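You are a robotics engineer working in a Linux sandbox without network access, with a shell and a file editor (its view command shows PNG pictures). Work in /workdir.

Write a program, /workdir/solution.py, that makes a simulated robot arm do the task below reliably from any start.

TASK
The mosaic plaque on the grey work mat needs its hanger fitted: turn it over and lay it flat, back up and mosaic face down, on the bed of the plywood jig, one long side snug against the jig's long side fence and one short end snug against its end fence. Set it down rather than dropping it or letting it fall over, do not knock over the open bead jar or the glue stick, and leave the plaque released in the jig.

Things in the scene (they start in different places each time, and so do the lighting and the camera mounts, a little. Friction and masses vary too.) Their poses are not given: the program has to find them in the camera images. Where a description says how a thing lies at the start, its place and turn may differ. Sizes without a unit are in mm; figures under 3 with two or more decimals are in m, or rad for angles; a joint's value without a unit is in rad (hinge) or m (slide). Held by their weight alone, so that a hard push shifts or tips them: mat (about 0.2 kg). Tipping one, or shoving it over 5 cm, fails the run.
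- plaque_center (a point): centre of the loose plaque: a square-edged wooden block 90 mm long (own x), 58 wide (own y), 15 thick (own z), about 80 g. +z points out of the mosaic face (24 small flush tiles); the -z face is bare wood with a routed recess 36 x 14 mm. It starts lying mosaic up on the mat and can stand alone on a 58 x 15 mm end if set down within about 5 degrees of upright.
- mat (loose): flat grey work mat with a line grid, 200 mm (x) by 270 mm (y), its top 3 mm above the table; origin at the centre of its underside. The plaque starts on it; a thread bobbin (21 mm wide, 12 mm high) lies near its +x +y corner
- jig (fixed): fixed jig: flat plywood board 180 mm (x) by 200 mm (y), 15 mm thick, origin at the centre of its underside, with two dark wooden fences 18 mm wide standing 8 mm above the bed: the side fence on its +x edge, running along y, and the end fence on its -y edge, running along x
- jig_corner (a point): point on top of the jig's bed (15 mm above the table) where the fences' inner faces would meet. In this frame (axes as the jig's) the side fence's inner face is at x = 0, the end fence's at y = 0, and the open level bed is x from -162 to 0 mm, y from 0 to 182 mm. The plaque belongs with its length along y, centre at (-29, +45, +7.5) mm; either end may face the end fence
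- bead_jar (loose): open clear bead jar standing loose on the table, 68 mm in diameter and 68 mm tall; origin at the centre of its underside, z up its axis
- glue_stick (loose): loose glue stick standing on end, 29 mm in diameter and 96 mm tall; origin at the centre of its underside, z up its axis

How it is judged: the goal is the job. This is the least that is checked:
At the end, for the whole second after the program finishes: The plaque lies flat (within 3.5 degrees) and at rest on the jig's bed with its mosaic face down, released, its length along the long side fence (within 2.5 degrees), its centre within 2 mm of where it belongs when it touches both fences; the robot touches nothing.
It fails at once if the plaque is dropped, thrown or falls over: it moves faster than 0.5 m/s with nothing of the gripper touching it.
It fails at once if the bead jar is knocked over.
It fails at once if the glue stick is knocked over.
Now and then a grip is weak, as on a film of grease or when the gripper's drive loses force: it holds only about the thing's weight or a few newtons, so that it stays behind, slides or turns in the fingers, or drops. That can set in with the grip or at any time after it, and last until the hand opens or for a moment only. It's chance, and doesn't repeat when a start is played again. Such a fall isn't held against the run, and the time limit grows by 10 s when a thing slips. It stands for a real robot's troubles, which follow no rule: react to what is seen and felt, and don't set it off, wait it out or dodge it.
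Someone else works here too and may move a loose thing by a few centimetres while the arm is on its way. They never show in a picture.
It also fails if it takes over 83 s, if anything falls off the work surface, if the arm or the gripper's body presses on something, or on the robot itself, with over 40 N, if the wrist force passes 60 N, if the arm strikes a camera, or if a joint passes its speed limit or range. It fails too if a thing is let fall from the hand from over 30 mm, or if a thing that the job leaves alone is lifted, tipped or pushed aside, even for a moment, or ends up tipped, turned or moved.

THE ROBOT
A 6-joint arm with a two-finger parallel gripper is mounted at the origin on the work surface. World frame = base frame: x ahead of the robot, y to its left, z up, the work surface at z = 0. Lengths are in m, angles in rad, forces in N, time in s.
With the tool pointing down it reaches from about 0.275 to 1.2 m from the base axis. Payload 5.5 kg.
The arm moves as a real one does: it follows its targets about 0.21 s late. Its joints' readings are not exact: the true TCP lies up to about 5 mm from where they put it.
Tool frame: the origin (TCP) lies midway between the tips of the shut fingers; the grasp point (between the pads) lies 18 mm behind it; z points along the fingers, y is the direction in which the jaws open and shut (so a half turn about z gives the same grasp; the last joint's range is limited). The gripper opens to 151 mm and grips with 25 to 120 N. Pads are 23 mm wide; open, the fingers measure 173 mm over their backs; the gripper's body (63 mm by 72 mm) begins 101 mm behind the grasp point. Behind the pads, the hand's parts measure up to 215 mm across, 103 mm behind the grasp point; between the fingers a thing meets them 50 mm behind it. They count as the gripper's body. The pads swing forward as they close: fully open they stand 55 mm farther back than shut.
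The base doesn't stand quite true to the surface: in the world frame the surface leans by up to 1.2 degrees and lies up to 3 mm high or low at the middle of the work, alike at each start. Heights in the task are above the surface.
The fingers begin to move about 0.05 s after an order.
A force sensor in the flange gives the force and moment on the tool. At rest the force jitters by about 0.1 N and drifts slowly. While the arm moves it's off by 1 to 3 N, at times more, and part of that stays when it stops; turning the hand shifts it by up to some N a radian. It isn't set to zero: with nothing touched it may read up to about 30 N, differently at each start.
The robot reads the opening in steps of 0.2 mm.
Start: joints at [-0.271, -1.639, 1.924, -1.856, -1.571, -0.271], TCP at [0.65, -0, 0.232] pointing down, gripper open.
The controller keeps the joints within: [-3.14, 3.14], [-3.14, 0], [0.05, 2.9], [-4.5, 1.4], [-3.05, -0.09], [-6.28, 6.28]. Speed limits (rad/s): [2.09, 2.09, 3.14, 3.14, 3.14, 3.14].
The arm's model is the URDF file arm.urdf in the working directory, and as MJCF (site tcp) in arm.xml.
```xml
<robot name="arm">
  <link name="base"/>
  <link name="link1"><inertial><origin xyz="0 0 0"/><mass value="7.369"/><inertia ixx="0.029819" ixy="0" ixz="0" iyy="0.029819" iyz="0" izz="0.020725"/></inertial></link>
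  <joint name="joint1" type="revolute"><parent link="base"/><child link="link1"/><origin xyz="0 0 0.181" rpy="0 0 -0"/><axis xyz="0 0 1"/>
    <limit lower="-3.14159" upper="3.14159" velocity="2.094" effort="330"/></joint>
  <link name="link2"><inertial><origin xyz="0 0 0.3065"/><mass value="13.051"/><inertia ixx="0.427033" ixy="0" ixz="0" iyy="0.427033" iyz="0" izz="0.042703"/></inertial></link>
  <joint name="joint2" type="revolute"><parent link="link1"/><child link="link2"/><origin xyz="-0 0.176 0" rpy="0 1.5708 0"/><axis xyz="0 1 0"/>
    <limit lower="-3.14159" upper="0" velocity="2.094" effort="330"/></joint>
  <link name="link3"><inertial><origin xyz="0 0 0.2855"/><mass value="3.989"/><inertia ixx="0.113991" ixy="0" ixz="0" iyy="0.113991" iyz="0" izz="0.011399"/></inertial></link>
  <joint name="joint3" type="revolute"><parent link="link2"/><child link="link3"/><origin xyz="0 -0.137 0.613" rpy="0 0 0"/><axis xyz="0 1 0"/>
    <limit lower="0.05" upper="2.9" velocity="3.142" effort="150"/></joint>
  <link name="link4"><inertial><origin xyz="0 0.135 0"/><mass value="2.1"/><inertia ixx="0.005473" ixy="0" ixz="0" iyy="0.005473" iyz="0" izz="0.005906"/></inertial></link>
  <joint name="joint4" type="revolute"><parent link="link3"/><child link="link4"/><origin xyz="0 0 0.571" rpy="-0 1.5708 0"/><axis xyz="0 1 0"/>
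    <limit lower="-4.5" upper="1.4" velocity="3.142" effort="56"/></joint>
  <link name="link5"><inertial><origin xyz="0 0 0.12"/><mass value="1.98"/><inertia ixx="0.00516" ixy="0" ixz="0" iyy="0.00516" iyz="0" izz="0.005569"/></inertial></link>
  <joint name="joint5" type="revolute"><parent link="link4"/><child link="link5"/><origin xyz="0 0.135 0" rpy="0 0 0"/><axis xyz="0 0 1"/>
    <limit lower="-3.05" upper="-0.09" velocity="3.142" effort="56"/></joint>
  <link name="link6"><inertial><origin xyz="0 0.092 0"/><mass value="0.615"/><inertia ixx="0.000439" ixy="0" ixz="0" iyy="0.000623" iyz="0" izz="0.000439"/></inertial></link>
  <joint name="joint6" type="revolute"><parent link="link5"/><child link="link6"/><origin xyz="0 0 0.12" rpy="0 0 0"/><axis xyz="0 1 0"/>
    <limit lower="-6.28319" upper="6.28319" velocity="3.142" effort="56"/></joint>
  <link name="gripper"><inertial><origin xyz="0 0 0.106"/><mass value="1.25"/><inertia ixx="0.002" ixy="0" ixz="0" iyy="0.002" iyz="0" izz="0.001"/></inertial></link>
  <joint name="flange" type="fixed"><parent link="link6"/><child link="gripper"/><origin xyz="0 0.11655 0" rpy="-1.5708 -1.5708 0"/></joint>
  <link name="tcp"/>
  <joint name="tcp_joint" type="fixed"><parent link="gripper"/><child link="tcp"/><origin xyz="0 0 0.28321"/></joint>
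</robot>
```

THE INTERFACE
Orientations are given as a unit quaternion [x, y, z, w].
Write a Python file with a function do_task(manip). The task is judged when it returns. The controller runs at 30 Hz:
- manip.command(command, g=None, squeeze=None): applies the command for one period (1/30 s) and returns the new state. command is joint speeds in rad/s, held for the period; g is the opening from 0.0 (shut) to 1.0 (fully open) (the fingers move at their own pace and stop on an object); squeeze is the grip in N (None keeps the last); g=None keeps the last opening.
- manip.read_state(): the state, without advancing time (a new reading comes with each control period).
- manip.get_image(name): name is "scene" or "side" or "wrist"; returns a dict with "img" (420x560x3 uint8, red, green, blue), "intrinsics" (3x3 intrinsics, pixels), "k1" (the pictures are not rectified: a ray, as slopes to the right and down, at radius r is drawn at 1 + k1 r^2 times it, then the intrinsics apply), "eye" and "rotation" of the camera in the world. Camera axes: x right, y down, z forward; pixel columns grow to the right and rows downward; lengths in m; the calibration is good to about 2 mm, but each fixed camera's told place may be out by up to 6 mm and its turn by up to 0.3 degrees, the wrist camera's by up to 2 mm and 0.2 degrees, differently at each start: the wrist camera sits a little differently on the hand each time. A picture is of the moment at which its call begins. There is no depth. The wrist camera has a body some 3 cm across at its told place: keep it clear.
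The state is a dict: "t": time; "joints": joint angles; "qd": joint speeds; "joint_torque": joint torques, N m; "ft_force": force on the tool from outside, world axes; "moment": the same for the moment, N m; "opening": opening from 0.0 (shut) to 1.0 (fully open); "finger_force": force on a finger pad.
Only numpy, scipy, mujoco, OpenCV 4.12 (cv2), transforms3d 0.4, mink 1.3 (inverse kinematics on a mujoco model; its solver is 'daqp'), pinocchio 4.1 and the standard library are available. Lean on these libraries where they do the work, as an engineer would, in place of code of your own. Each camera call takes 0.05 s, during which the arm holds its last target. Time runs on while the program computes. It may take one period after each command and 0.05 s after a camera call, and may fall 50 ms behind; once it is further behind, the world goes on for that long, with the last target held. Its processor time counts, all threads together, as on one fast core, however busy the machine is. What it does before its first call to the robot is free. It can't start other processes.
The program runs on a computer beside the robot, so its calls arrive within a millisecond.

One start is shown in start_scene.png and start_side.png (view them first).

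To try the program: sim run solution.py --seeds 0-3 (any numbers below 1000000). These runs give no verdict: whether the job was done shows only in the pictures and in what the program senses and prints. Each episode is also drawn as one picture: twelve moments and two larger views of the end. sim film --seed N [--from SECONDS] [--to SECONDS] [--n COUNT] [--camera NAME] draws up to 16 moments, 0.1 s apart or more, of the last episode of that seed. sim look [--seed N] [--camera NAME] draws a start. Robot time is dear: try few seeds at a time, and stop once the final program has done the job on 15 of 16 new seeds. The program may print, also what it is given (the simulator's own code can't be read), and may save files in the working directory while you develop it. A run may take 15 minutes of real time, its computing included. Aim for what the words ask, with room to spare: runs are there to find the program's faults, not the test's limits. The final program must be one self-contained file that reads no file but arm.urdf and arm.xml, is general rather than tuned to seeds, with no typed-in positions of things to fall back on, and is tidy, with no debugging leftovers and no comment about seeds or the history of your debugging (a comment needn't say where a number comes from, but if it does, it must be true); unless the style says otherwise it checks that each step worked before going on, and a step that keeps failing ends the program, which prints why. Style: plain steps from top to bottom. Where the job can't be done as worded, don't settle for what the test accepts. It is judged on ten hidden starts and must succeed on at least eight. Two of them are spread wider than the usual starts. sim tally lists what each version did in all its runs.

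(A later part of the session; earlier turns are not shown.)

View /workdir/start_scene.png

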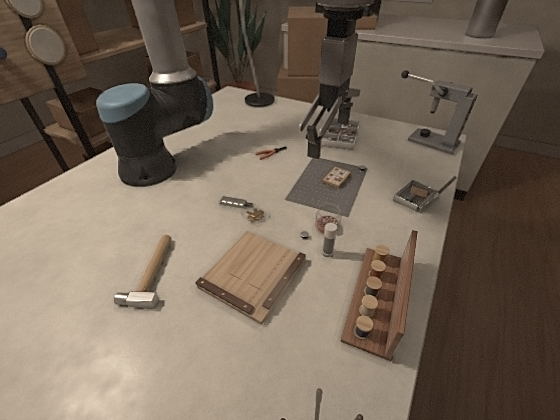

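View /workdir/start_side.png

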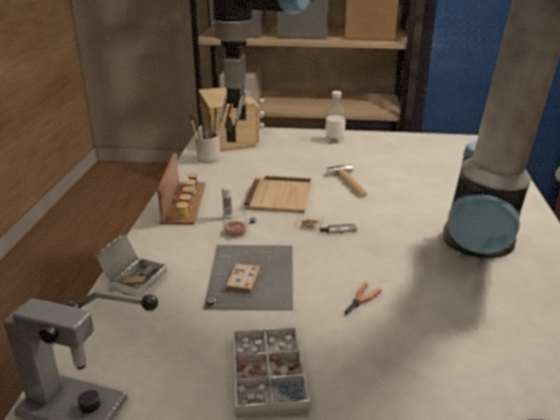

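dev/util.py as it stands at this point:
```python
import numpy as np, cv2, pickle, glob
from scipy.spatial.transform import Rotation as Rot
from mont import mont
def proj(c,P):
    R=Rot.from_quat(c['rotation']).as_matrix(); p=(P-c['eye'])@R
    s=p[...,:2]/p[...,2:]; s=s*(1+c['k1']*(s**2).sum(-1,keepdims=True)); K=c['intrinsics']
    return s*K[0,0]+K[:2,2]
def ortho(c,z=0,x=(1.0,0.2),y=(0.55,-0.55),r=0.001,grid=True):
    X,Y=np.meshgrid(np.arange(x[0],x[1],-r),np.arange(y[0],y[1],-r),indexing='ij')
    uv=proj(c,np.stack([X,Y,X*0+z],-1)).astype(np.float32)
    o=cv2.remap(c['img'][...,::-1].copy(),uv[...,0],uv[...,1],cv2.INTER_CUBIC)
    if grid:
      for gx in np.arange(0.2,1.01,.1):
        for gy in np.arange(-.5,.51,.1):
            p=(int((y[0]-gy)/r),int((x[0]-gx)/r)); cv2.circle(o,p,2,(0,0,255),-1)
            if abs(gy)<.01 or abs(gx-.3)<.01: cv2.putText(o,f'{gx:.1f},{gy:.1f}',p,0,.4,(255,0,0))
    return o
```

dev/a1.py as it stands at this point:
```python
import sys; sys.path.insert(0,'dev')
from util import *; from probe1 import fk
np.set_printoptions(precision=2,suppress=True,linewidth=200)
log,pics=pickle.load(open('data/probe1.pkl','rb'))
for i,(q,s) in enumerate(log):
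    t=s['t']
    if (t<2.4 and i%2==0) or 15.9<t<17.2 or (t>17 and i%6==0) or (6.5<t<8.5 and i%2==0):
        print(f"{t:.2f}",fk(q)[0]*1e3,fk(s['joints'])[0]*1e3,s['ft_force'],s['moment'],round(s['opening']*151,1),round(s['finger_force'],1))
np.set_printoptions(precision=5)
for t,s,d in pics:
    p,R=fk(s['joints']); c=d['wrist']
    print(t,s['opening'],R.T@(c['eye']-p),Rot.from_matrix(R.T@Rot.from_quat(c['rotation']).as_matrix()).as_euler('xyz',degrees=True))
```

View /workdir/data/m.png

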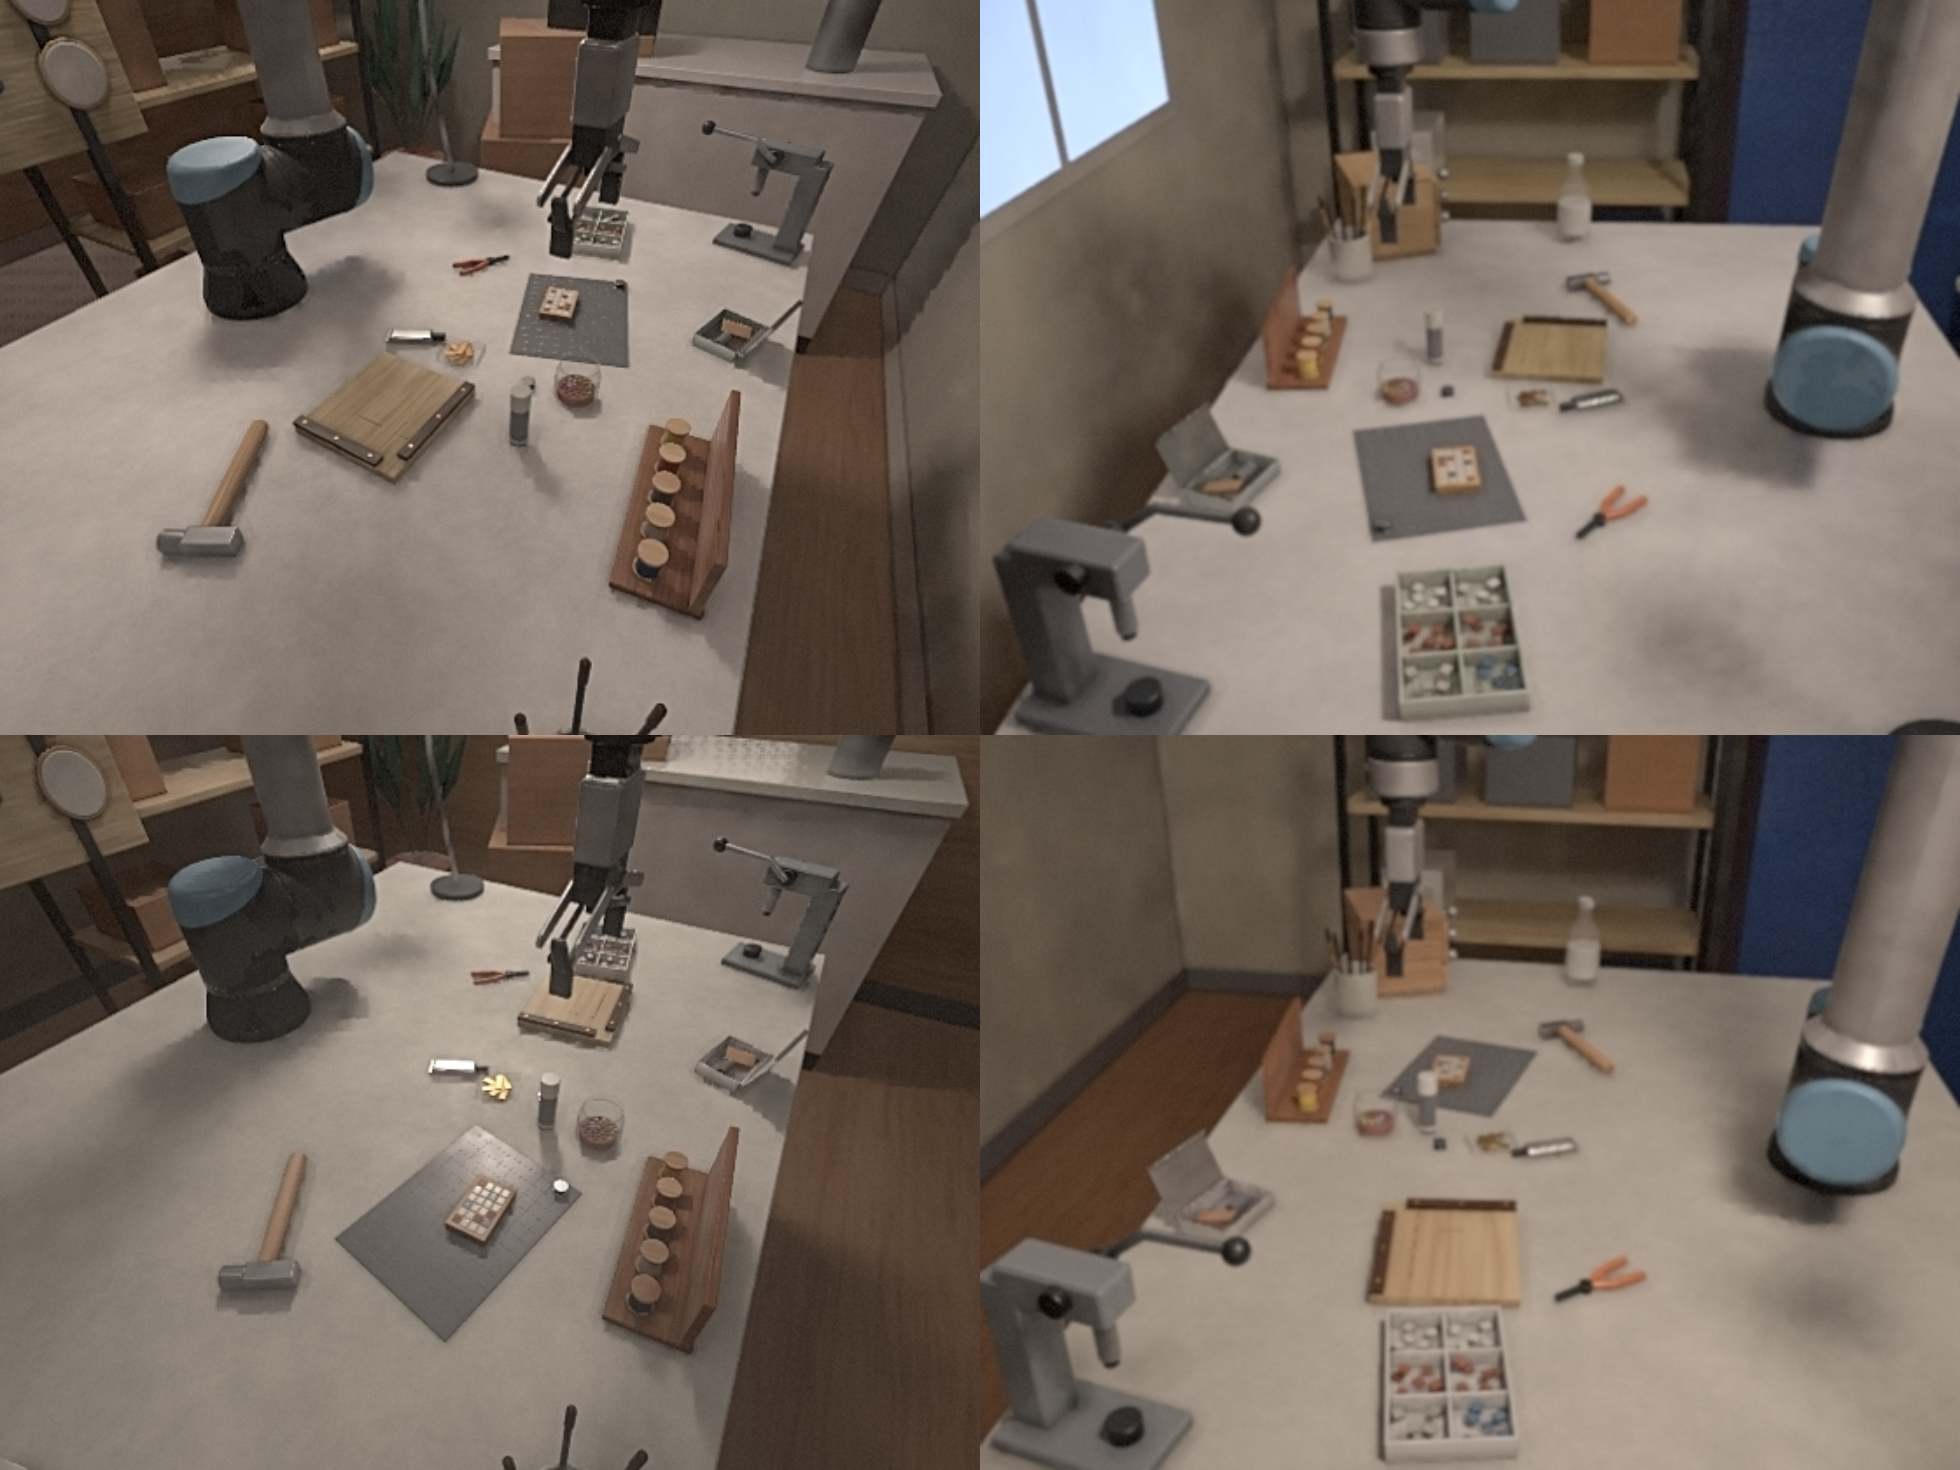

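```bash
cd /workdir/dev; python3 -c "
from util import *
from scipy.optimize import least_squares as ls
fs=sorted(glob.glob('../data/start_*'))
def tri(d,a,b,oy=0):
    a=(np.array(a)-[0,oy])/1.75;b=(np.array(b)-[980,oy])/1.75
    r=ls(lambda p:np.r_[proj(d['scene'],p)-a,proj(d['side'],p)-b],[.6,0,0]);return r.x.round(3),r.cost.round(1)
d=pickle.load(open(fs[0],'rb'))[1]
print('ball',tri(d,(709,127),(1246,520)),'press head',tri(d,(757,143),(1140,545)),'brush',tri(d,(585,663),(1340,195)),'rack',tri(d,(738,392),(1265,325)))
def gp(c,uv,z=0):
    return ls(lambda p:proj(c,np.r_[p,z])-(np.array(uv)-[980,0])/1.75,[.6,0]).x.round(3)
print('cup',gp(d['side'],(1352,275)),'box',gp(d['side'],(1440,255)),'bottle',gp(d['side'],(1575,238)))
d=pickle.load(open(fs[1],'rb'))[1]
print('ball',tri(d,(720,845),(1236,1250),735))
"
```

```text
ball (array([0.676, 0.651, 0.237]), np.float64(0.4)) press head (array([0.773, 0.668, 0.215]), np.float64(0.4)) brush (array([ 0.818, -0.417,  0.176]), np.float64(18.8)) rack (array([0.869, 0.003, 0.107]), np.float64(1.2))
cup [ 0.832 -0.441] box [ 0.67  -0.558] bottle [ 0.392 -0.675]
ball (array([0.672, 0.66 , 0.241]), np.float64(1.5))
```

```bash
cd /workdir; cat > solution.py <<'E'
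"""Turn the mosaic plaque over and seat it in the corner of the jig."""
import itertools

import cv2
import mink
import mujoco
import numpy as np
from scipy.ndimage import uniform_filter1d
from scipy.optimize import least_squares
from scipy.spatial.transform import Rotation, Slerp

MM = 1e-3
DEG = np.pi / 180
DT = 1 / 30
UP = np.array([0.0, 0.0, 1.0])

PLAQUE_HALF = np.array([45, 29, 7.5]) * MM
MAT_TOP = 3 * MM
BED_TOP = 15 * MM

SPEED_LIMITS = np.array([2.09, 2.09, 3.14, 3.14, 3.14, 3.14])
FULL_OPENING = 151 * MM
FINGER_LINK = 80 * MM
PAD_HALF_WIDTH = 11.5 * MM
FINGER_THICKNESS = 11 * MM
SQUEEZE = 60.0
ARM_TIME_CONSTANT = 0.1
FLAT_LEAN = 38 * DEG
STANDING_LEAN = 90 * DEG - FLAT_LEAN
CLEAR_OPENING = 86 * MM
TRAVEL_HEIGHT = 0.15


class Mishap(Exception):
    """A step did not work."""


# ---------------------------------------------------------------- geometry

def pose(rotation=np.eye(3), position=(0, 0, 0)):
    result = np.eye(4)
    result[:3, :3], result[:3, 3] = rotation, position
    return result


def shifted(frame, offset):
    return pose(frame[:3, :3], frame[:3, 3] + offset)


def apply(frame, points):
    return np.asarray(points) @ frame[:3, :3].T + frame[:3, 3]


def turn(axis, angle):
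    return Rotation.from_euler(axis, angle).as_matrix()


def unit(vector):
    return vector / np.linalg.norm(vector, axis=-1, keepdims=True)


def angle_between(a, b):
    return np.arccos(np.clip(a @ b, -1, 1))


def difference(a, b):
    """Distance and angle between two poses."""
    return (np.linalg.norm(a[:3, 3] - b[:3, 3]),
            Rotation.from_matrix(a[:3, :3].T @ b[:3, :3]).magnitude())


def level(heading, up=UP):
    """Rotation with z along up and x as near to heading as that allows."""
    side = unit(np.cross(up, heading))
    return np.column_stack([np.cross(side, up), side, up])


def hand_rotation(heading, lean=0.0, up=UP):
    """Fingers down, camera on the heading side, wrist leaning that way by lean."""
    return level(heading, up) @ turn("y", lean) @ turn("x", np.pi)


def pad_setback(opening):
    """How far the finger tips stand behind the TCP at an opening."""
    return FINGER_LINK - np.sqrt(FINGER_LINK ** 2 - (opening / 2) ** 2)


# ------------------------------------------------------------------- robot

class Robot:
    def __init__(self, manip):
        self.manip = manip
        self.state = manip.read_state()
        self.target = np.array(self.state["joints"])
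        self.forces = [self.state["ft_force"]]
        self.holding = False
        self.arm = mink.Configuration(mujoco.MjModel.from_xml_path("arm.xml"))
        self.task = mink.FrameTask("tcp", "site", position_cost=1.0, orientation_cost=1.0)

    def forward(self, joints):
        self.arm.update(joints)
        return self.arm.get_transform_frame_to_world("tcp", "site").as_matrix()

    def inverse(self, tcp, seed):
        self.arm.update(seed)
        self.task.set_target(mink.SE3.from_matrix(tcp))
        for _ in range(20):
            if np.abs(self.task.compute_error(self.arm)).max() < 2e-5:
                return self.arm.q
            self.arm.integrate_inplace(mink.solve_ik(self.arm, [self.task], 1.0, "daqp", 1e-9), 1.0)
        raise Mishap("a pose is out of the arm's reach")

    @property
    def tcp(self):
        return self.forward(self.state["joints"])

    @property
    def opening(self):
        return self.state["opening"] * FULL_OPENING

    def step(self, joints, opening=None):
        speeds = np.clip((joints - self.target) / DT, -0.85 * SPEED_LIMITS, 0.85 * SPEED_LIMITS)
        g = None if opening is None else opening / FULL_OPENING
        self.state = self.manip.command(speeds, g, SQUEEZE)
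        self.target = self.target + speeds * DT
        self.forces = self.forces[-3:] + [self.state["ft_force"]]

    def hold(self, seconds, opening=None):
        for _ in range(round(seconds / DT)):
            self.step(self.target, opening)

    def check_hold(self):
        if self.holding and self.opening < 2 * PLAQUE_HALF[1] - 4 * MM:
            self.holding = False
            raise Mishap("the plaque slipped out of the fingers")

    def move(self, *waypoints, speed=0.5, spin=1.3, opening=None):
        """Move along straight lines through the waypoints, corners rounded, and settle."""
        poses = [self.forward(self.target), *waypoints]
        path, times = [self.target], [0.0]
        for a, b in zip(poses, poses[1:]):
            distance, angle = difference(a, b)
            duration = max(distance / speed, angle / spin, DT)
            pieces = int(max(distance / 0.02, angle / 0.06)) + 1
            slerp = Slerp([0, 1], Rotation.from_matrix([a[:3, :3], b[:3, :3]]))
            for u in np.linspace(0, 1, pieces + 1)[1:]:
                tcp = pose(slerp(u).as_matrix(), (1 - u) * a[:3, 3] + u * b[:3, 3])
                path.append(self.inverse(tcp, path[-1]))
                joint_time = np.max(np.abs(path[-1] - path[-2]) / (0.55 * SPEED_LIMITS))
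                times.append(times[-1] + max(duration / pieces, joint_time))
        ticks = np.arange(-7 * DT, times[-1] + 8 * DT, DT)
        plan = np.column_stack([np.interp(ticks, times, joint) for joint in np.transpose(path)])
        for width in (9, 5):
            plan = uniform_filter1d(plan, width, axis=0, mode="nearest")
        plan += ARM_TIME_CONSTANT * np.gradient(plan, DT, axis=0)
        for joints in plan[1:]:
            self.step(joints, opening)
            self.check_hold()
        self.hold(0.15)

    def feel(self, direction, expected, beyond, force=3.0):
        """Advance until something resists, slowing down before the expected distance.

        Stops resting against it and returns the distance covered, or None if nothing was met.
        """
        start = self.forward(self.target)
        rest = np.mean(self.forces, axis=0)
        travelled = 0.0
        while travelled < expected + beyond:
            travelled += DT * np.clip(4 * (expected - 2 * MM - travelled), 8 * MM, 35 * MM)
            self.step(self.inverse(shifted(start, travelled * direction), self.target))
            self.check_hold()
            if (rest - self.state["ft_force"]) @ direction > force:
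                reached = (self.tcp[:3, 3] - start[:3, 3]) @ direction
                self.step(self.inverse(shifted(start, reached * direction), self.target))
                self.hold(0.25)
                return reached
        self.hold(0.25)
        return None

    def set_opening(self, opening):
        """Move the fingers and wait until they have stopped."""
        self.hold(0.15, opening)
        for _ in range(45):
            before = self.opening
            self.hold(0.07)
            if abs(self.opening - before) < 0.3 * MM:
                return

    def grip(self):
        self.set_opening(0.0)
        if abs(self.opening - 2 * PLAQUE_HALF[1]) > 3 * MM:
            raise Mishap(f"the fingers closed to {self.opening / MM:.0f} mm, not on the plaque")
        self.holding = True

    def release(self, opening):
        self.holding = False
        self.set_opening(opening)

    def look(self):
        return View(self.manip.get_image("wrist"), self.tcp, self.opening)


# ------------------------------------------------------------------ vision

class View:
    """A wrist picture, with the hand's pose and opening at that moment."""

    def __init__(self, picture, tcp, opening):
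        self.tcp, self.opening = tcp, opening
        self.eye = np.array(picture["eye"])
        self.rotation = Rotation.from_quat(picture["rotation"]).as_matrix()
        self.intrinsics, self.k1 = np.array(picture["intrinsics"]), picture["k1"]
        rgb = picture["img"].astype(np.float32)
        self.light = rgb.mean(axis=2)
        red, blue = rgb[..., 0], rgb[..., 2]
        cast = np.percentile((red / (blue + 1))[::4, ::4][self.light[::4, ::4] > 70], 25)
        self.warmth = red - np.float32(cast) * blue
        self.cues = {"wood": self.warmth, "dark": -cv2.GaussianBlur(self.light, (0, 0), 0.8)}

    def project(self, points):
        local = (points - self.eye) @ self.rotation
        slopes = local[..., :2] / local[..., 2:]
        slopes = slopes * (1 + self.k1 * (slopes ** 2).sum(axis=-1, keepdims=True))
        return slopes * np.diag(self.intrinsics)[:2] + self.intrinsics[:2, 2]

    def onto_plane(self, pixels, height):
        slopes = cv2.undistortPoints(np.float32(pixels).reshape(-1, 1, 2), self.intrinsics,
                                     np.array([self.k1, 0, 0, 0])).reshape(-1, 2)
        rays = np.column_stack([slopes, np.ones(len(slopes))]) @ self.rotation.T
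        return self.eye + rays * (height - self.eye[2]) / rays[:, 2:]

    def sees(self, points):
        """Which points are in the picture and not hidden by the hand."""
        pixels = self.project(points)
        inside = np.all((pixels > 4) & (pixels < np.array(self.light.shape[::-1]) - 5), axis=-1)
        to_hand = np.linalg.inv(self.tcp)
        eye = apply(to_hand, self.eye)
        rays = eye + np.linspace(0.2, 1, 60)[:, None, None] * (apply(to_hand, points) - eye)
        x, y = np.abs(rays[..., 0]), np.abs(rays[..., 1]) - self.opening / 2
        back = -rays[..., 2] - pad_setback(self.opening)
        pads = (x < 15 * MM) & (back > -3 * MM) & (y > -2 * MM) & (y < 15 * MM)
        links = (x < 24 * MM) & (back > 22 * MM) & (y < 45 * MM) & (y > 35 * MM - back)
        body = (x < 34 * MM) & (rays[..., 2] < -110 * MM)
        return inside & ~(pads | links | body).any(axis=0)


def sample(image, pixels):
    pixels = np.float32(pixels)
    return cv2.remap(image, pixels[..., 0], pixels[..., 1], cv2.INTER_LINEAR,
                     borderMode=cv2.BORDER_REPLICATE)


class Box:
    """Points along the edges of a box (mm) that shows brighter than its surroundings in a cue."""

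    def __init__(self, low, high, cue, spacing, keep=lambda point: True):
        low, high = np.array(low, float), np.array(high, float)
        self.cue, self.centre = cue, (low + high) / 2 * MM
        rows = []
        for along, (a, b) in enumerate([(1, 2), (0, 2), (0, 1)]):
            count = max(2, round((high - low)[along] / spacing))
            for sign_a, sign_b, u in itertools.product((-1, 1), (-1, 1), np.linspace(0.1, 0.9, count)):
                axes = np.eye(3)
                offset = (2 * u - 1) * axes[along] + sign_a * axes[a] + sign_b * axes[b]
                point = (low + high) / 2 + offset * (high - low) / 2
                if keep(point):
                    rows.append([point * MM, axes[along], sign_a * axes[a], sign_b * axes[b]])
        self.points, self.tangents, self.face_a, self.face_b = np.transpose(rows, (1, 0, 2))

    def outline(self, view, frame):
        """The visible outline: points in the box's frame, and outward normals in the picture."""
        sight = apply(np.linalg.inv(frame), view.eye) - self.points
        chosen = ((sight * self.face_a).sum(axis=1) > 0) != ((sight * self.face_b).sum(axis=1) > 0)
        chosen[chosen] = view.sees(apply(frame, self.points[chosen]))
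        points = self.points[chosen]
        pixels = view.project(apply(frame, points))
        along = unit(view.project(apply(frame, points + MM * self.tangents[chosen])) - pixels)
        normals = along[:, ::-1] * [1, -1]
        outward = pixels - view.project(apply(frame, self.centre))
        return points, normals * np.sign((normals * outward).sum(axis=1, keepdims=True))


PLAQUE = [Box(-PLAQUE_HALF / MM, PLAQUE_HALF / MM, "wood", 4)]
MAT = [Box((-100, -135, -3), (100, 135, 0), "dark", 15)]
JIG = [Box((-162, 0, -15), (0, 182, 0), "wood", 8, lambda p: p[0] < -161 or p[1] > 181),
       Box((0, 12, 0), (18, 182, 8), "dark", 8),
       Box((-162, -18, 0), (-12, 0, 8), "dark", 8)]
EDGE_SLOPE = 2.0


def edge_offsets(image, pixels, normals, reach):
    """Offset (pixels) along each normal of the steepest fall in the image, and its slope."""
    steps = np.arange(-reach - 1, reach + 1.1, 0.5)
    profile = sample(image, pixels[:, None] + steps[:, None] * normals[:, None])
    slope = profile[:, :-2] - profile[:, 2:]
    steps = steps[1:-1]
    best = 1 + np.argmax((slope * np.exp(-0.5 * (steps / reach) ** 2))[:, 1:-1], axis=1)
    before, peak, after = (slope[np.arange(len(best)), best + i] for i in (-1, 0, 1))
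    fraction = np.clip((after - before) / (2 * np.maximum(2 * peak - before - after, 1e-3)), -1.5, 1.5)
    return steps[best] + 0.5 * fraction, peak


def fit(view, model, guess, spread, reaches=(6, 3, 2)):
    """Fit the model's outline to the picture; spread is the guess's uncertainty in its own axes.

    Returns the pose and the share of the visible outline that lies on edges.
    """
    def frame_at(x):
        return guess @ pose(Rotation.from_rotvec(x[3:] * spread[3:]).as_matrix(), x[:3] * spread[:3])

    x = np.zeros(6)
    for reach in reaches:
        found = []
        for box in model:
            points, normals = box.outline(view, frame_at(x))
            if len(points):
                pixels = view.project(apply(frame_at(x), points))
                offsets, slopes = edge_offsets(view.cues[box.cue], pixels, normals, reach)
                found.append((points, normals, pixels + offsets[:, None] * normals, slopes > EDGE_SLOPE))
        if sum(len(part[0]) for part in found) < 15:
            return guess, 0.0
        points, normals, edges, strong = map(np.concatenate, zip(*found))

        def misses(x):
            return ((view.project(apply(frame_at(x), points)) - edges) * normals).sum(axis=1)

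        def residuals(x):
            scale = reach / 4
            return np.r_[scale * np.arctan(misses(x)[strong] / scale), x]

        x = least_squares(residuals, x, method="lm", xtol=1e-4, ftol=1e-4).x
    return frame_at(x), np.mean(strong & (np.abs(misses(x)) < 1))


def search(view, model, frames, offsets, count=3):
    """The poses, among the frames each shifted by the offsets, whose outlines best match edges."""
    scored = []
    for frame in frames:
        falls = [np.zeros((len(offsets), 1))]
        for box in model:
            points, normals = box.outline(view, frame)
            if len(points):
                pixels = view.project(apply(frame, points[::2]) + offsets[:, None])
                image, across = view.cues[box.cue], 2 * normals[::2]
                falls.append(sample(image, pixels - across) - sample(image, pixels + across))
        scores = np.clip(np.hstack(falls), -5, 20).mean(axis=1)
        scored.append((scores.max(), shifted(frame, offsets[scores.argmax()])))
    return [frame for _, frame in sorted(scored, key=lambda item: -item[0])[:count]]


def grid(axis_a, axis_b, extent, step):
    steps = np.arange(-extent, extent + step / 2, step)
    return np.array([a * axis_a + b * axis_b for a in steps for b in steps])


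def best_fit(view, model, guesses, spread):
    return max((fit(view, model, guess, spread(guess)) for guess in guesses),
               key=lambda result: result[1], default=(None, 0.0))


def resting_spread(frame, tilt=0.5 * DEG):
    """Uncertainty of a thing that rests on a face: free to slide and turn, hardly to tilt."""
    vertical = np.abs(frame[2, :3]) > 0.7
    return np.r_[np.where(vertical, 5 * MM, 20 * MM), np.where(vertical, 15 * DEG, tilt)]


def held_spread(frame):
    """Uncertainty of the plaque between the pads: free to slide and turn in their plane."""
    return np.r_[10 * MM, 3 * MM, 10 * MM, 0.5 * DEG, 10 * DEG, 0.5 * DEG]


def wooden_patches(view, height, least_width):
    """Centre, heading and size of the rectangle around each wood-coloured patch."""
    mask = np.uint8(view.warmth > 0.1 * view.light + 3)
    contours, _ = cv2.findContours(mask, cv2.RETR_EXTERNAL, cv2.CHAIN_APPROX_SIMPLE)
    cv2.drawContours(mask, contours, -1, 1, cv2.FILLED)
    size = max(1, round(least_width * view.intrinsics[0, 0] / view.eye[2]))
    mask = cv2.morphologyEx(mask, cv2.MORPH_OPEN, cv2.getStructuringElement(cv2.MORPH_ELLIPSE, (size, size)))
    for contour in cv2.findContours(mask, cv2.RETR_EXTERNAL, cv2.CHAIN_APPROX_SIMPLE)[0]:
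        centre, sides, angle = cv2.minAreaRect(np.float32(view.onto_plane(contour, height)[:, :2]))
        yield np.r_[centre, height], (angle + 90 * (sides[1] > sides[0])) * DEG, sorted(sides)


def find_jig(view):
    guesses = [pose(turn("z", heading + quarter * np.pi / 2), centre) @ pose(position=(72 * MM, -82 * MM, 0))
               for centre, heading, sides in wooden_patches(view, BED_TOP, 0.04)
               if 0.13 < sides[0] and sides[1] < 0.28 for quarter in range(4)]
    offsets = grid(*np.eye(3)[:2], 24 * MM, 4 * MM)
    frames = [guess @ pose(turn("z", angle)) for guess in guesses for angle in np.arange(-4, 5, 2) * DEG]
    return best_fit(view, JIG, search(view, JIG, frames, offsets), resting_spread)


def find_mat(view, plaque):
    frames = [pose(turn("z", angle), np.r_[plaque[:2, 3], MAT_TOP]) for angle in np.arange(0, 180, 3) * DEG]
    return best_fit(view, MAT, search(view, MAT, frames, grid(*np.eye(3)[:2], 78 * MM, 6 * MM)), resting_spread)


def find_lying_plaque(view):
    guesses = [pose(turn("z", heading), centre - PLAQUE_HALF[2] * UP)
               for centre, heading, sides in wooden_patches(view, MAT_TOP + 2 * PLAQUE_HALF[2], 0.03)
               if 0.045 < sides[0] < 0.085 and 0.075 < sides[1] < 0.12]
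    return best_fit(view, PLAQUE, guesses, resting_spread)


def show(name, frame, quality=None):
    print(name, np.round(frame[:3, 3] / MM, 1), np.round(Rotation.from_matrix(frame[:3, :3]).as_rotvec(degrees=True), 1), quality)


# ------------------------------------------------------------------- steps

def overhead(point, heading, height):
    """Hand pose from which the camera, at a height above it, has the point clear of the fingers."""
    rotation = hand_rotation(heading)
    return pose(rotation, point + (height - 0.223) * UP + (0.1 * height - 0.08) * rotation[:, 0])


def grasp_pose(plaque, rotation, face, margin):
    """Hand pose with the pads astride the plaque's middle, a margin short of one of its faces."""
    corner = plaque[:3, 3] + (PLAQUE_HALF[2] - margin) * face
    tip = corner - PAD_HALF_WIDTH * np.sign(np.round(rotation[:, 0] @ face, 1)) * rotation[:, 0]
    return pose(rotation, tip + pad_setback(2 * PLAQUE_HALF[1]) * rotation[:, 2])


def do_task(manip):
    robot = Robot(manip)
    inv = np.linalg.inv
    T = lambda: round(robot.state["t"], 1)
    robot.move(pose(hand_rotation(np.eye(3)[0]), (0.53, 0, 0.56)))
    view = robot.look()
    jig, q = find_jig(view); show("jig", jig, q)
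    plaque, q = find_lying_plaque(view); show("plaque", plaque, q)
    mat, q = find_mat(view, plaque); show("mat", mat, q)
    outward = unit(np.cross(UP, mat[:3, 3]))
    outward *= np.sign(outward @ (mat[:3, 3] - jig[:3, 3]))
    jig_heading = jig[:3, 1] * np.sign(jig[:3, 1] @ (mat[:3, 3] - jig[:3, 3]))
    jig_view = overhead(apply(jig, (-0.06, 0.08, 0)), jig_heading, 0.42)
    robot.move(jig_view)
    jig, q = fit(robot.look(), JIG, jig, resting_spread(jig, 2 * DEG)); show(f"{T()} jig", jig, q)
    up = UP
    heading = plaque[:3, 0] * np.sign(plaque[:3, 0] @ outward)
    plaque = pose(level(heading, up), plaque[:3, 3])
    robot.move(overhead(plaque[:3, 3], heading, 0.37), opening=CLEAR_OPENING)
    plaque, q = fit(robot.look(), PLAQUE, plaque, resting_spread(plaque)); show(f"{T()} plaque", plaque, q)
    grasp = grasp_pose(plaque, hand_rotation(plaque[:3, 0], FLAT_LEAN, up), -up, 0)
    robot.move(shifted(grasp, 0.08 * up), shifted(grasp, 0.022 * up))
    plaque, q = fit(robot.look(), PLAQUE, plaque, resting_spread(plaque)); show(f"{T()} plaque", plaque, q)
    grasp = grasp_pose(plaque, hand_rotation(plaque[:3, 0], FLAT_LEAN, up), -up, 0)
    robot.move(shifted(grasp, 0.018 * up))
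    swing = (pad_setback(CLEAR_OPENING) - pad_setback(0.058)) * np.cos(FLAT_LEAN)
    print("touch", robot.feel(-up, 0.018 + swing, 0.008), 0.018 + swing)
    robot.move(shifted(robot.tcp, (swing + 1.5 * MM) * up))
    robot.grip()
    print(robot.opening, robot.state["finger_force"])
    hold = inv(robot.tcp) @ plaque; show("hold", hold)
    seen, q = fit(robot.look(), PLAQUE, robot.tcp @ hold, held_spread(0)); show(f"{T()} closed", inv(hold) @ inv(robot.tcp) @ seen, q)
    robot.move(shifted(robot.tcp, 0.015 * up))
    seen, q = fit(robot.look(), PLAQUE, robot.tcp @ hold, held_spread(0)); show(f"{T()} lifted", inv(hold) @ inv(robot.tcp) @ seen, q)
    spot = np.r_[mat[:2, 3] + 0.025 * outward[:2], plaque[2, 3] - PLAQUE_HALF[2]]
    stand = pose(level(outward, up) @ turn("y", -90 * DEG), spot + PLAQUE_HALF[0] * up)
    half = pose(level(unit(outward + heading), up) @ turn("y", -45 * DEG), (stand[:3, 3] + seen[:3, 3]) / 2 + 0.02 * up)
    robot.move(half @ inv(hold), shifted(stand, 0.01 * up) @ inv(hold))
    seen, q = fit(robot.look(), PLAQUE, robot.tcp @ hold, held_spread(0)); show(f"{T()} rolled", inv(hold) @ inv(robot.tcp) @ seen, q)
    print("touch", robot.feel(-up, 0.01, 0.01))
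    seen, q = fit(robot.look(), PLAQUE, robot.tcp @ hold, held_spread(0)); show(f"{T()} down", inv(hold) @ inv(robot.tcp) @ seen, q)
    plaque = pose(stand[:3, :3], (robot.tcp @ hold)[:3, 3])
    robot.release(CLEAR_OPENING)
    seen, q = fit(robot.look(), PLAQUE, plaque, resting_spread(plaque)); show(f"{T()} released", inv(plaque) @ seen, q)
    grasp = grasp_pose(plaque, hand_rotation(outward, STANDING_LEAN, up), plaque[:3, 2], 2.5 * MM)
    robot.move(shifted(robot.tcp, 0.02 * up), pose(hand_rotation(outward, 0, up), plaque[:3, 3] + 0.035 * up), shifted(grasp, 0.015 * up), grasp)
    seen, q = fit(robot.look(), PLAQUE, plaque, resting_spread(plaque)); show(f"{T()} regrasp", inv(plaque) @ seen, q)
    robot.grip()
    hold = inv(robot.tcp) @ plaque; show("hold", hold)
    seen, q = fit(robot.look(), PLAQUE, robot.tcp @ hold, held_spread(0)); show(f"{T()} closed", inv(hold) @ inv(robot.tcp) @ seen, q)
    robot.move(shifted(robot.tcp, 0.015 * up))
    seen, q = fit(robot.look(), PLAQUE, robot.tcp @ hold, held_spread(0)); show(f"{T()} lifted", inv(hold) @ inv(robot.tcp) @ seen, q)
    flat = pose(level(jig_heading, up) @ turn("y", np.pi), apply(jig, np.array([-55, 53, 7.5]) * MM))
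    rolled = pose(level(outward, up) @ turn("y", np.pi), plaque[:3, 3] + 0.015 * up)
    robot.move(rolled @ inv(hold))
    seen, q = fit(robot.look(), PLAQUE, robot.tcp @ hold, held_spread(0)); show(f"{T()} rolled", inv(hold) @ inv(robot.tcp) @ seen, q)
    high = lambda f: shifted(f, (TRAVEL_HEIGHT - f[2, 3]) * UP)
    robot.move(*[f @ inv(hold) for f in (high(rolled), high(flat), shifted(flat, 0.015 * up))], speed=0.35)
    seen, q = fit(robot.look(), PLAQUE, robot.tcp @ hold, held_spread(0)); show(f"{T()} over jig", inv(hold) @ inv(robot.tcp) @ seen, q)
    print("touch", robot.feel(-up, 0.015, 0.01))
    robot.look()
    plaque = robot.tcp @ hold; show("laid", inv(jig) @ plaque)
    robot.release(0.07)
    robot.move(shifted(robot.tcp, 0.05 * up), jig_view)
    robot.look()
    bed = plaque[2, 3] - PLAQUE_HALF[2]
    rot = hand_rotation(jig_heading, 0, up)
    at = lambda x, y, z: pose(rot, np.r_[apply(jig, np.array([x, y, 0]) * MM)[:2], bed + z * MM])
    robot.move(at(-105, 53, 40), at(-105, 53, 5), opening=0.0)
    print(T(), "push", robot.feel(jig[:3, 0], 0.036, 0.01, 5), 36)
    robot.move(at(-76, 53, 5), at(-76, 53, 35), at(-29, 119, 35), at(-29, 119, 5), speed=0.2)
    print(T(), "push", robot.feel(-jig[:3, 1], 0.0175, 0.01, 5), 17.5)
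    robot.move(at(-29, 109, 5), at(-29, 109, 35), at(-77, 45, 35), at(-77, 45, 5), speed=0.2)
    print(T(), "push", robot.feel(jig[:3, 0], 0.008, 0.01, 5), 8)
    robot.move(at(-77, 45, 5), at(-77, 45, 40), jig_view, opening=None)
    robot.look()
E
cat > dev/rec.py <<'E'
"""Development wrapper: runs solution.py and records what it senses."""
import pickle, time, os
class Rec:
    def __init__(s,m): s.m=m; s.log=[]; s.pics=[]; s.state=None
    def read_state(s): s.state=s.m.read_state(); return s.state
    def command(s,c,g=None,squeeze=None):
        s.state=s.m.command(c,g,squeeze); s.log.append((c,g,s.state)); return s.state
    def get_image(s,n):
        p=s.m.get_image(n); s.pics.append((n,s.state,p)); return p
ns={'__name__':'solution'}
exec(compile(open('solution.py').read(),'solution.py','exec'),ns)
def do_task(manip):
    r=Rec(manip)
    try: ns['do_task'](r)
    finally:
        f=f'data/run_{int(time.time()*100)%10**8}.pkl'; print(f)
        pickle.dump((r.log,r.pics),open(f,'wb'))
E
cat > dev/off.py <<'E'
import sys; sys.path[:0]=['.','dev']
from util import *; import solution as S, time
from solution import *
np.set_printoptions(precision=2,suppress=True,linewidth=200)
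class M:
    def read_state(s): return dict(joints=np.zeros(6),ft_force=np.zeros(3))
R=Robot(M())
def mkview(s,p): return View(p,R.forward(s['joints']),s['opening']*.151)
def draw(p,v,items,sc=2):
    im=cv2.resize(p['img'][...,::-1],None,fx=sc,fy=sc,interpolation=cv2.INTER_CUBIC)
    for model,f in items:
        for b in model:
            pts=b.outline(v,f)[0]
            for u in v.project(apply(f,pts)): cv2.circle(im,tuple(int(round(x)) for x in (u+.5)*sc-.5),1,(0,255,0),-1)
    return im
E
python3 - <<'E'
import sys; sys.path[:0]=['dev']
from off import *
log,pics=pickle.load(open('data/probe1.pkl','rb'))
t,s,d=pics[0]; v=mkview(s,d['wrist'])
t0=time.time(); j,q=find_jig(v); show('jig',j,(q,time.time()-t0))
p,q=find_lying_plaque(v); show('p',p,(q,time.time()-t0))
m,q=find_mat(v,p); show('m',m,(q,time.time()-t0))
ims=[draw(d['wrist'],v,[(JIG,j),(PLAQUE,p),(MAT,m)])]
t,s,d=pics[1]; v=mkview(s,d['wrist']); j,q=fit(v,JIG,j,resting_spread(j,2*DEG)); show('jig',j,q); ims.append(draw(d['wrist'],v,[(JIG,j)]))
for i in (2,8,9):
  t,s,d=pics[i]; v=mkview(s,d['wrist']); p,q=fit(v,PLAQUE,p,resting_spread(p)); show('p',p,q)
  if i!=8: ims.append(draw(d['wrist'],v,[(PLAQUE,p)]))
mont(ims,2,'data/m.png')
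E
```

View /workdir/data/m.png

```text
jig [ 495.6 -234.6   13.2] [ 0.  -0.1 -2.8] (np.float64(0.9824561403508771), 0.384735107421875)
p [546.8 230.3  11.9] [ -0.    0.  101.2] (np.float64(0.8125), 0.439525842666626)
m [578.5 221.9   6.7] [ 0.1  0.  17.4] (np.float64(1.0), 0.9652786254882812)
jig [ 495.8 -235.3   14.9] [ 0.2  0.4 -2.8] 0.9615384615384616
p [545.2 230.   12.7] [ -0.    0.1 101.8] 0.9625
p [547.7 232.7  14.4] [  0.2  -0.1 101.7] 0.975
p [547.5 233.3  15. ] [  0.2  -0.2 101.8] 1.0
```

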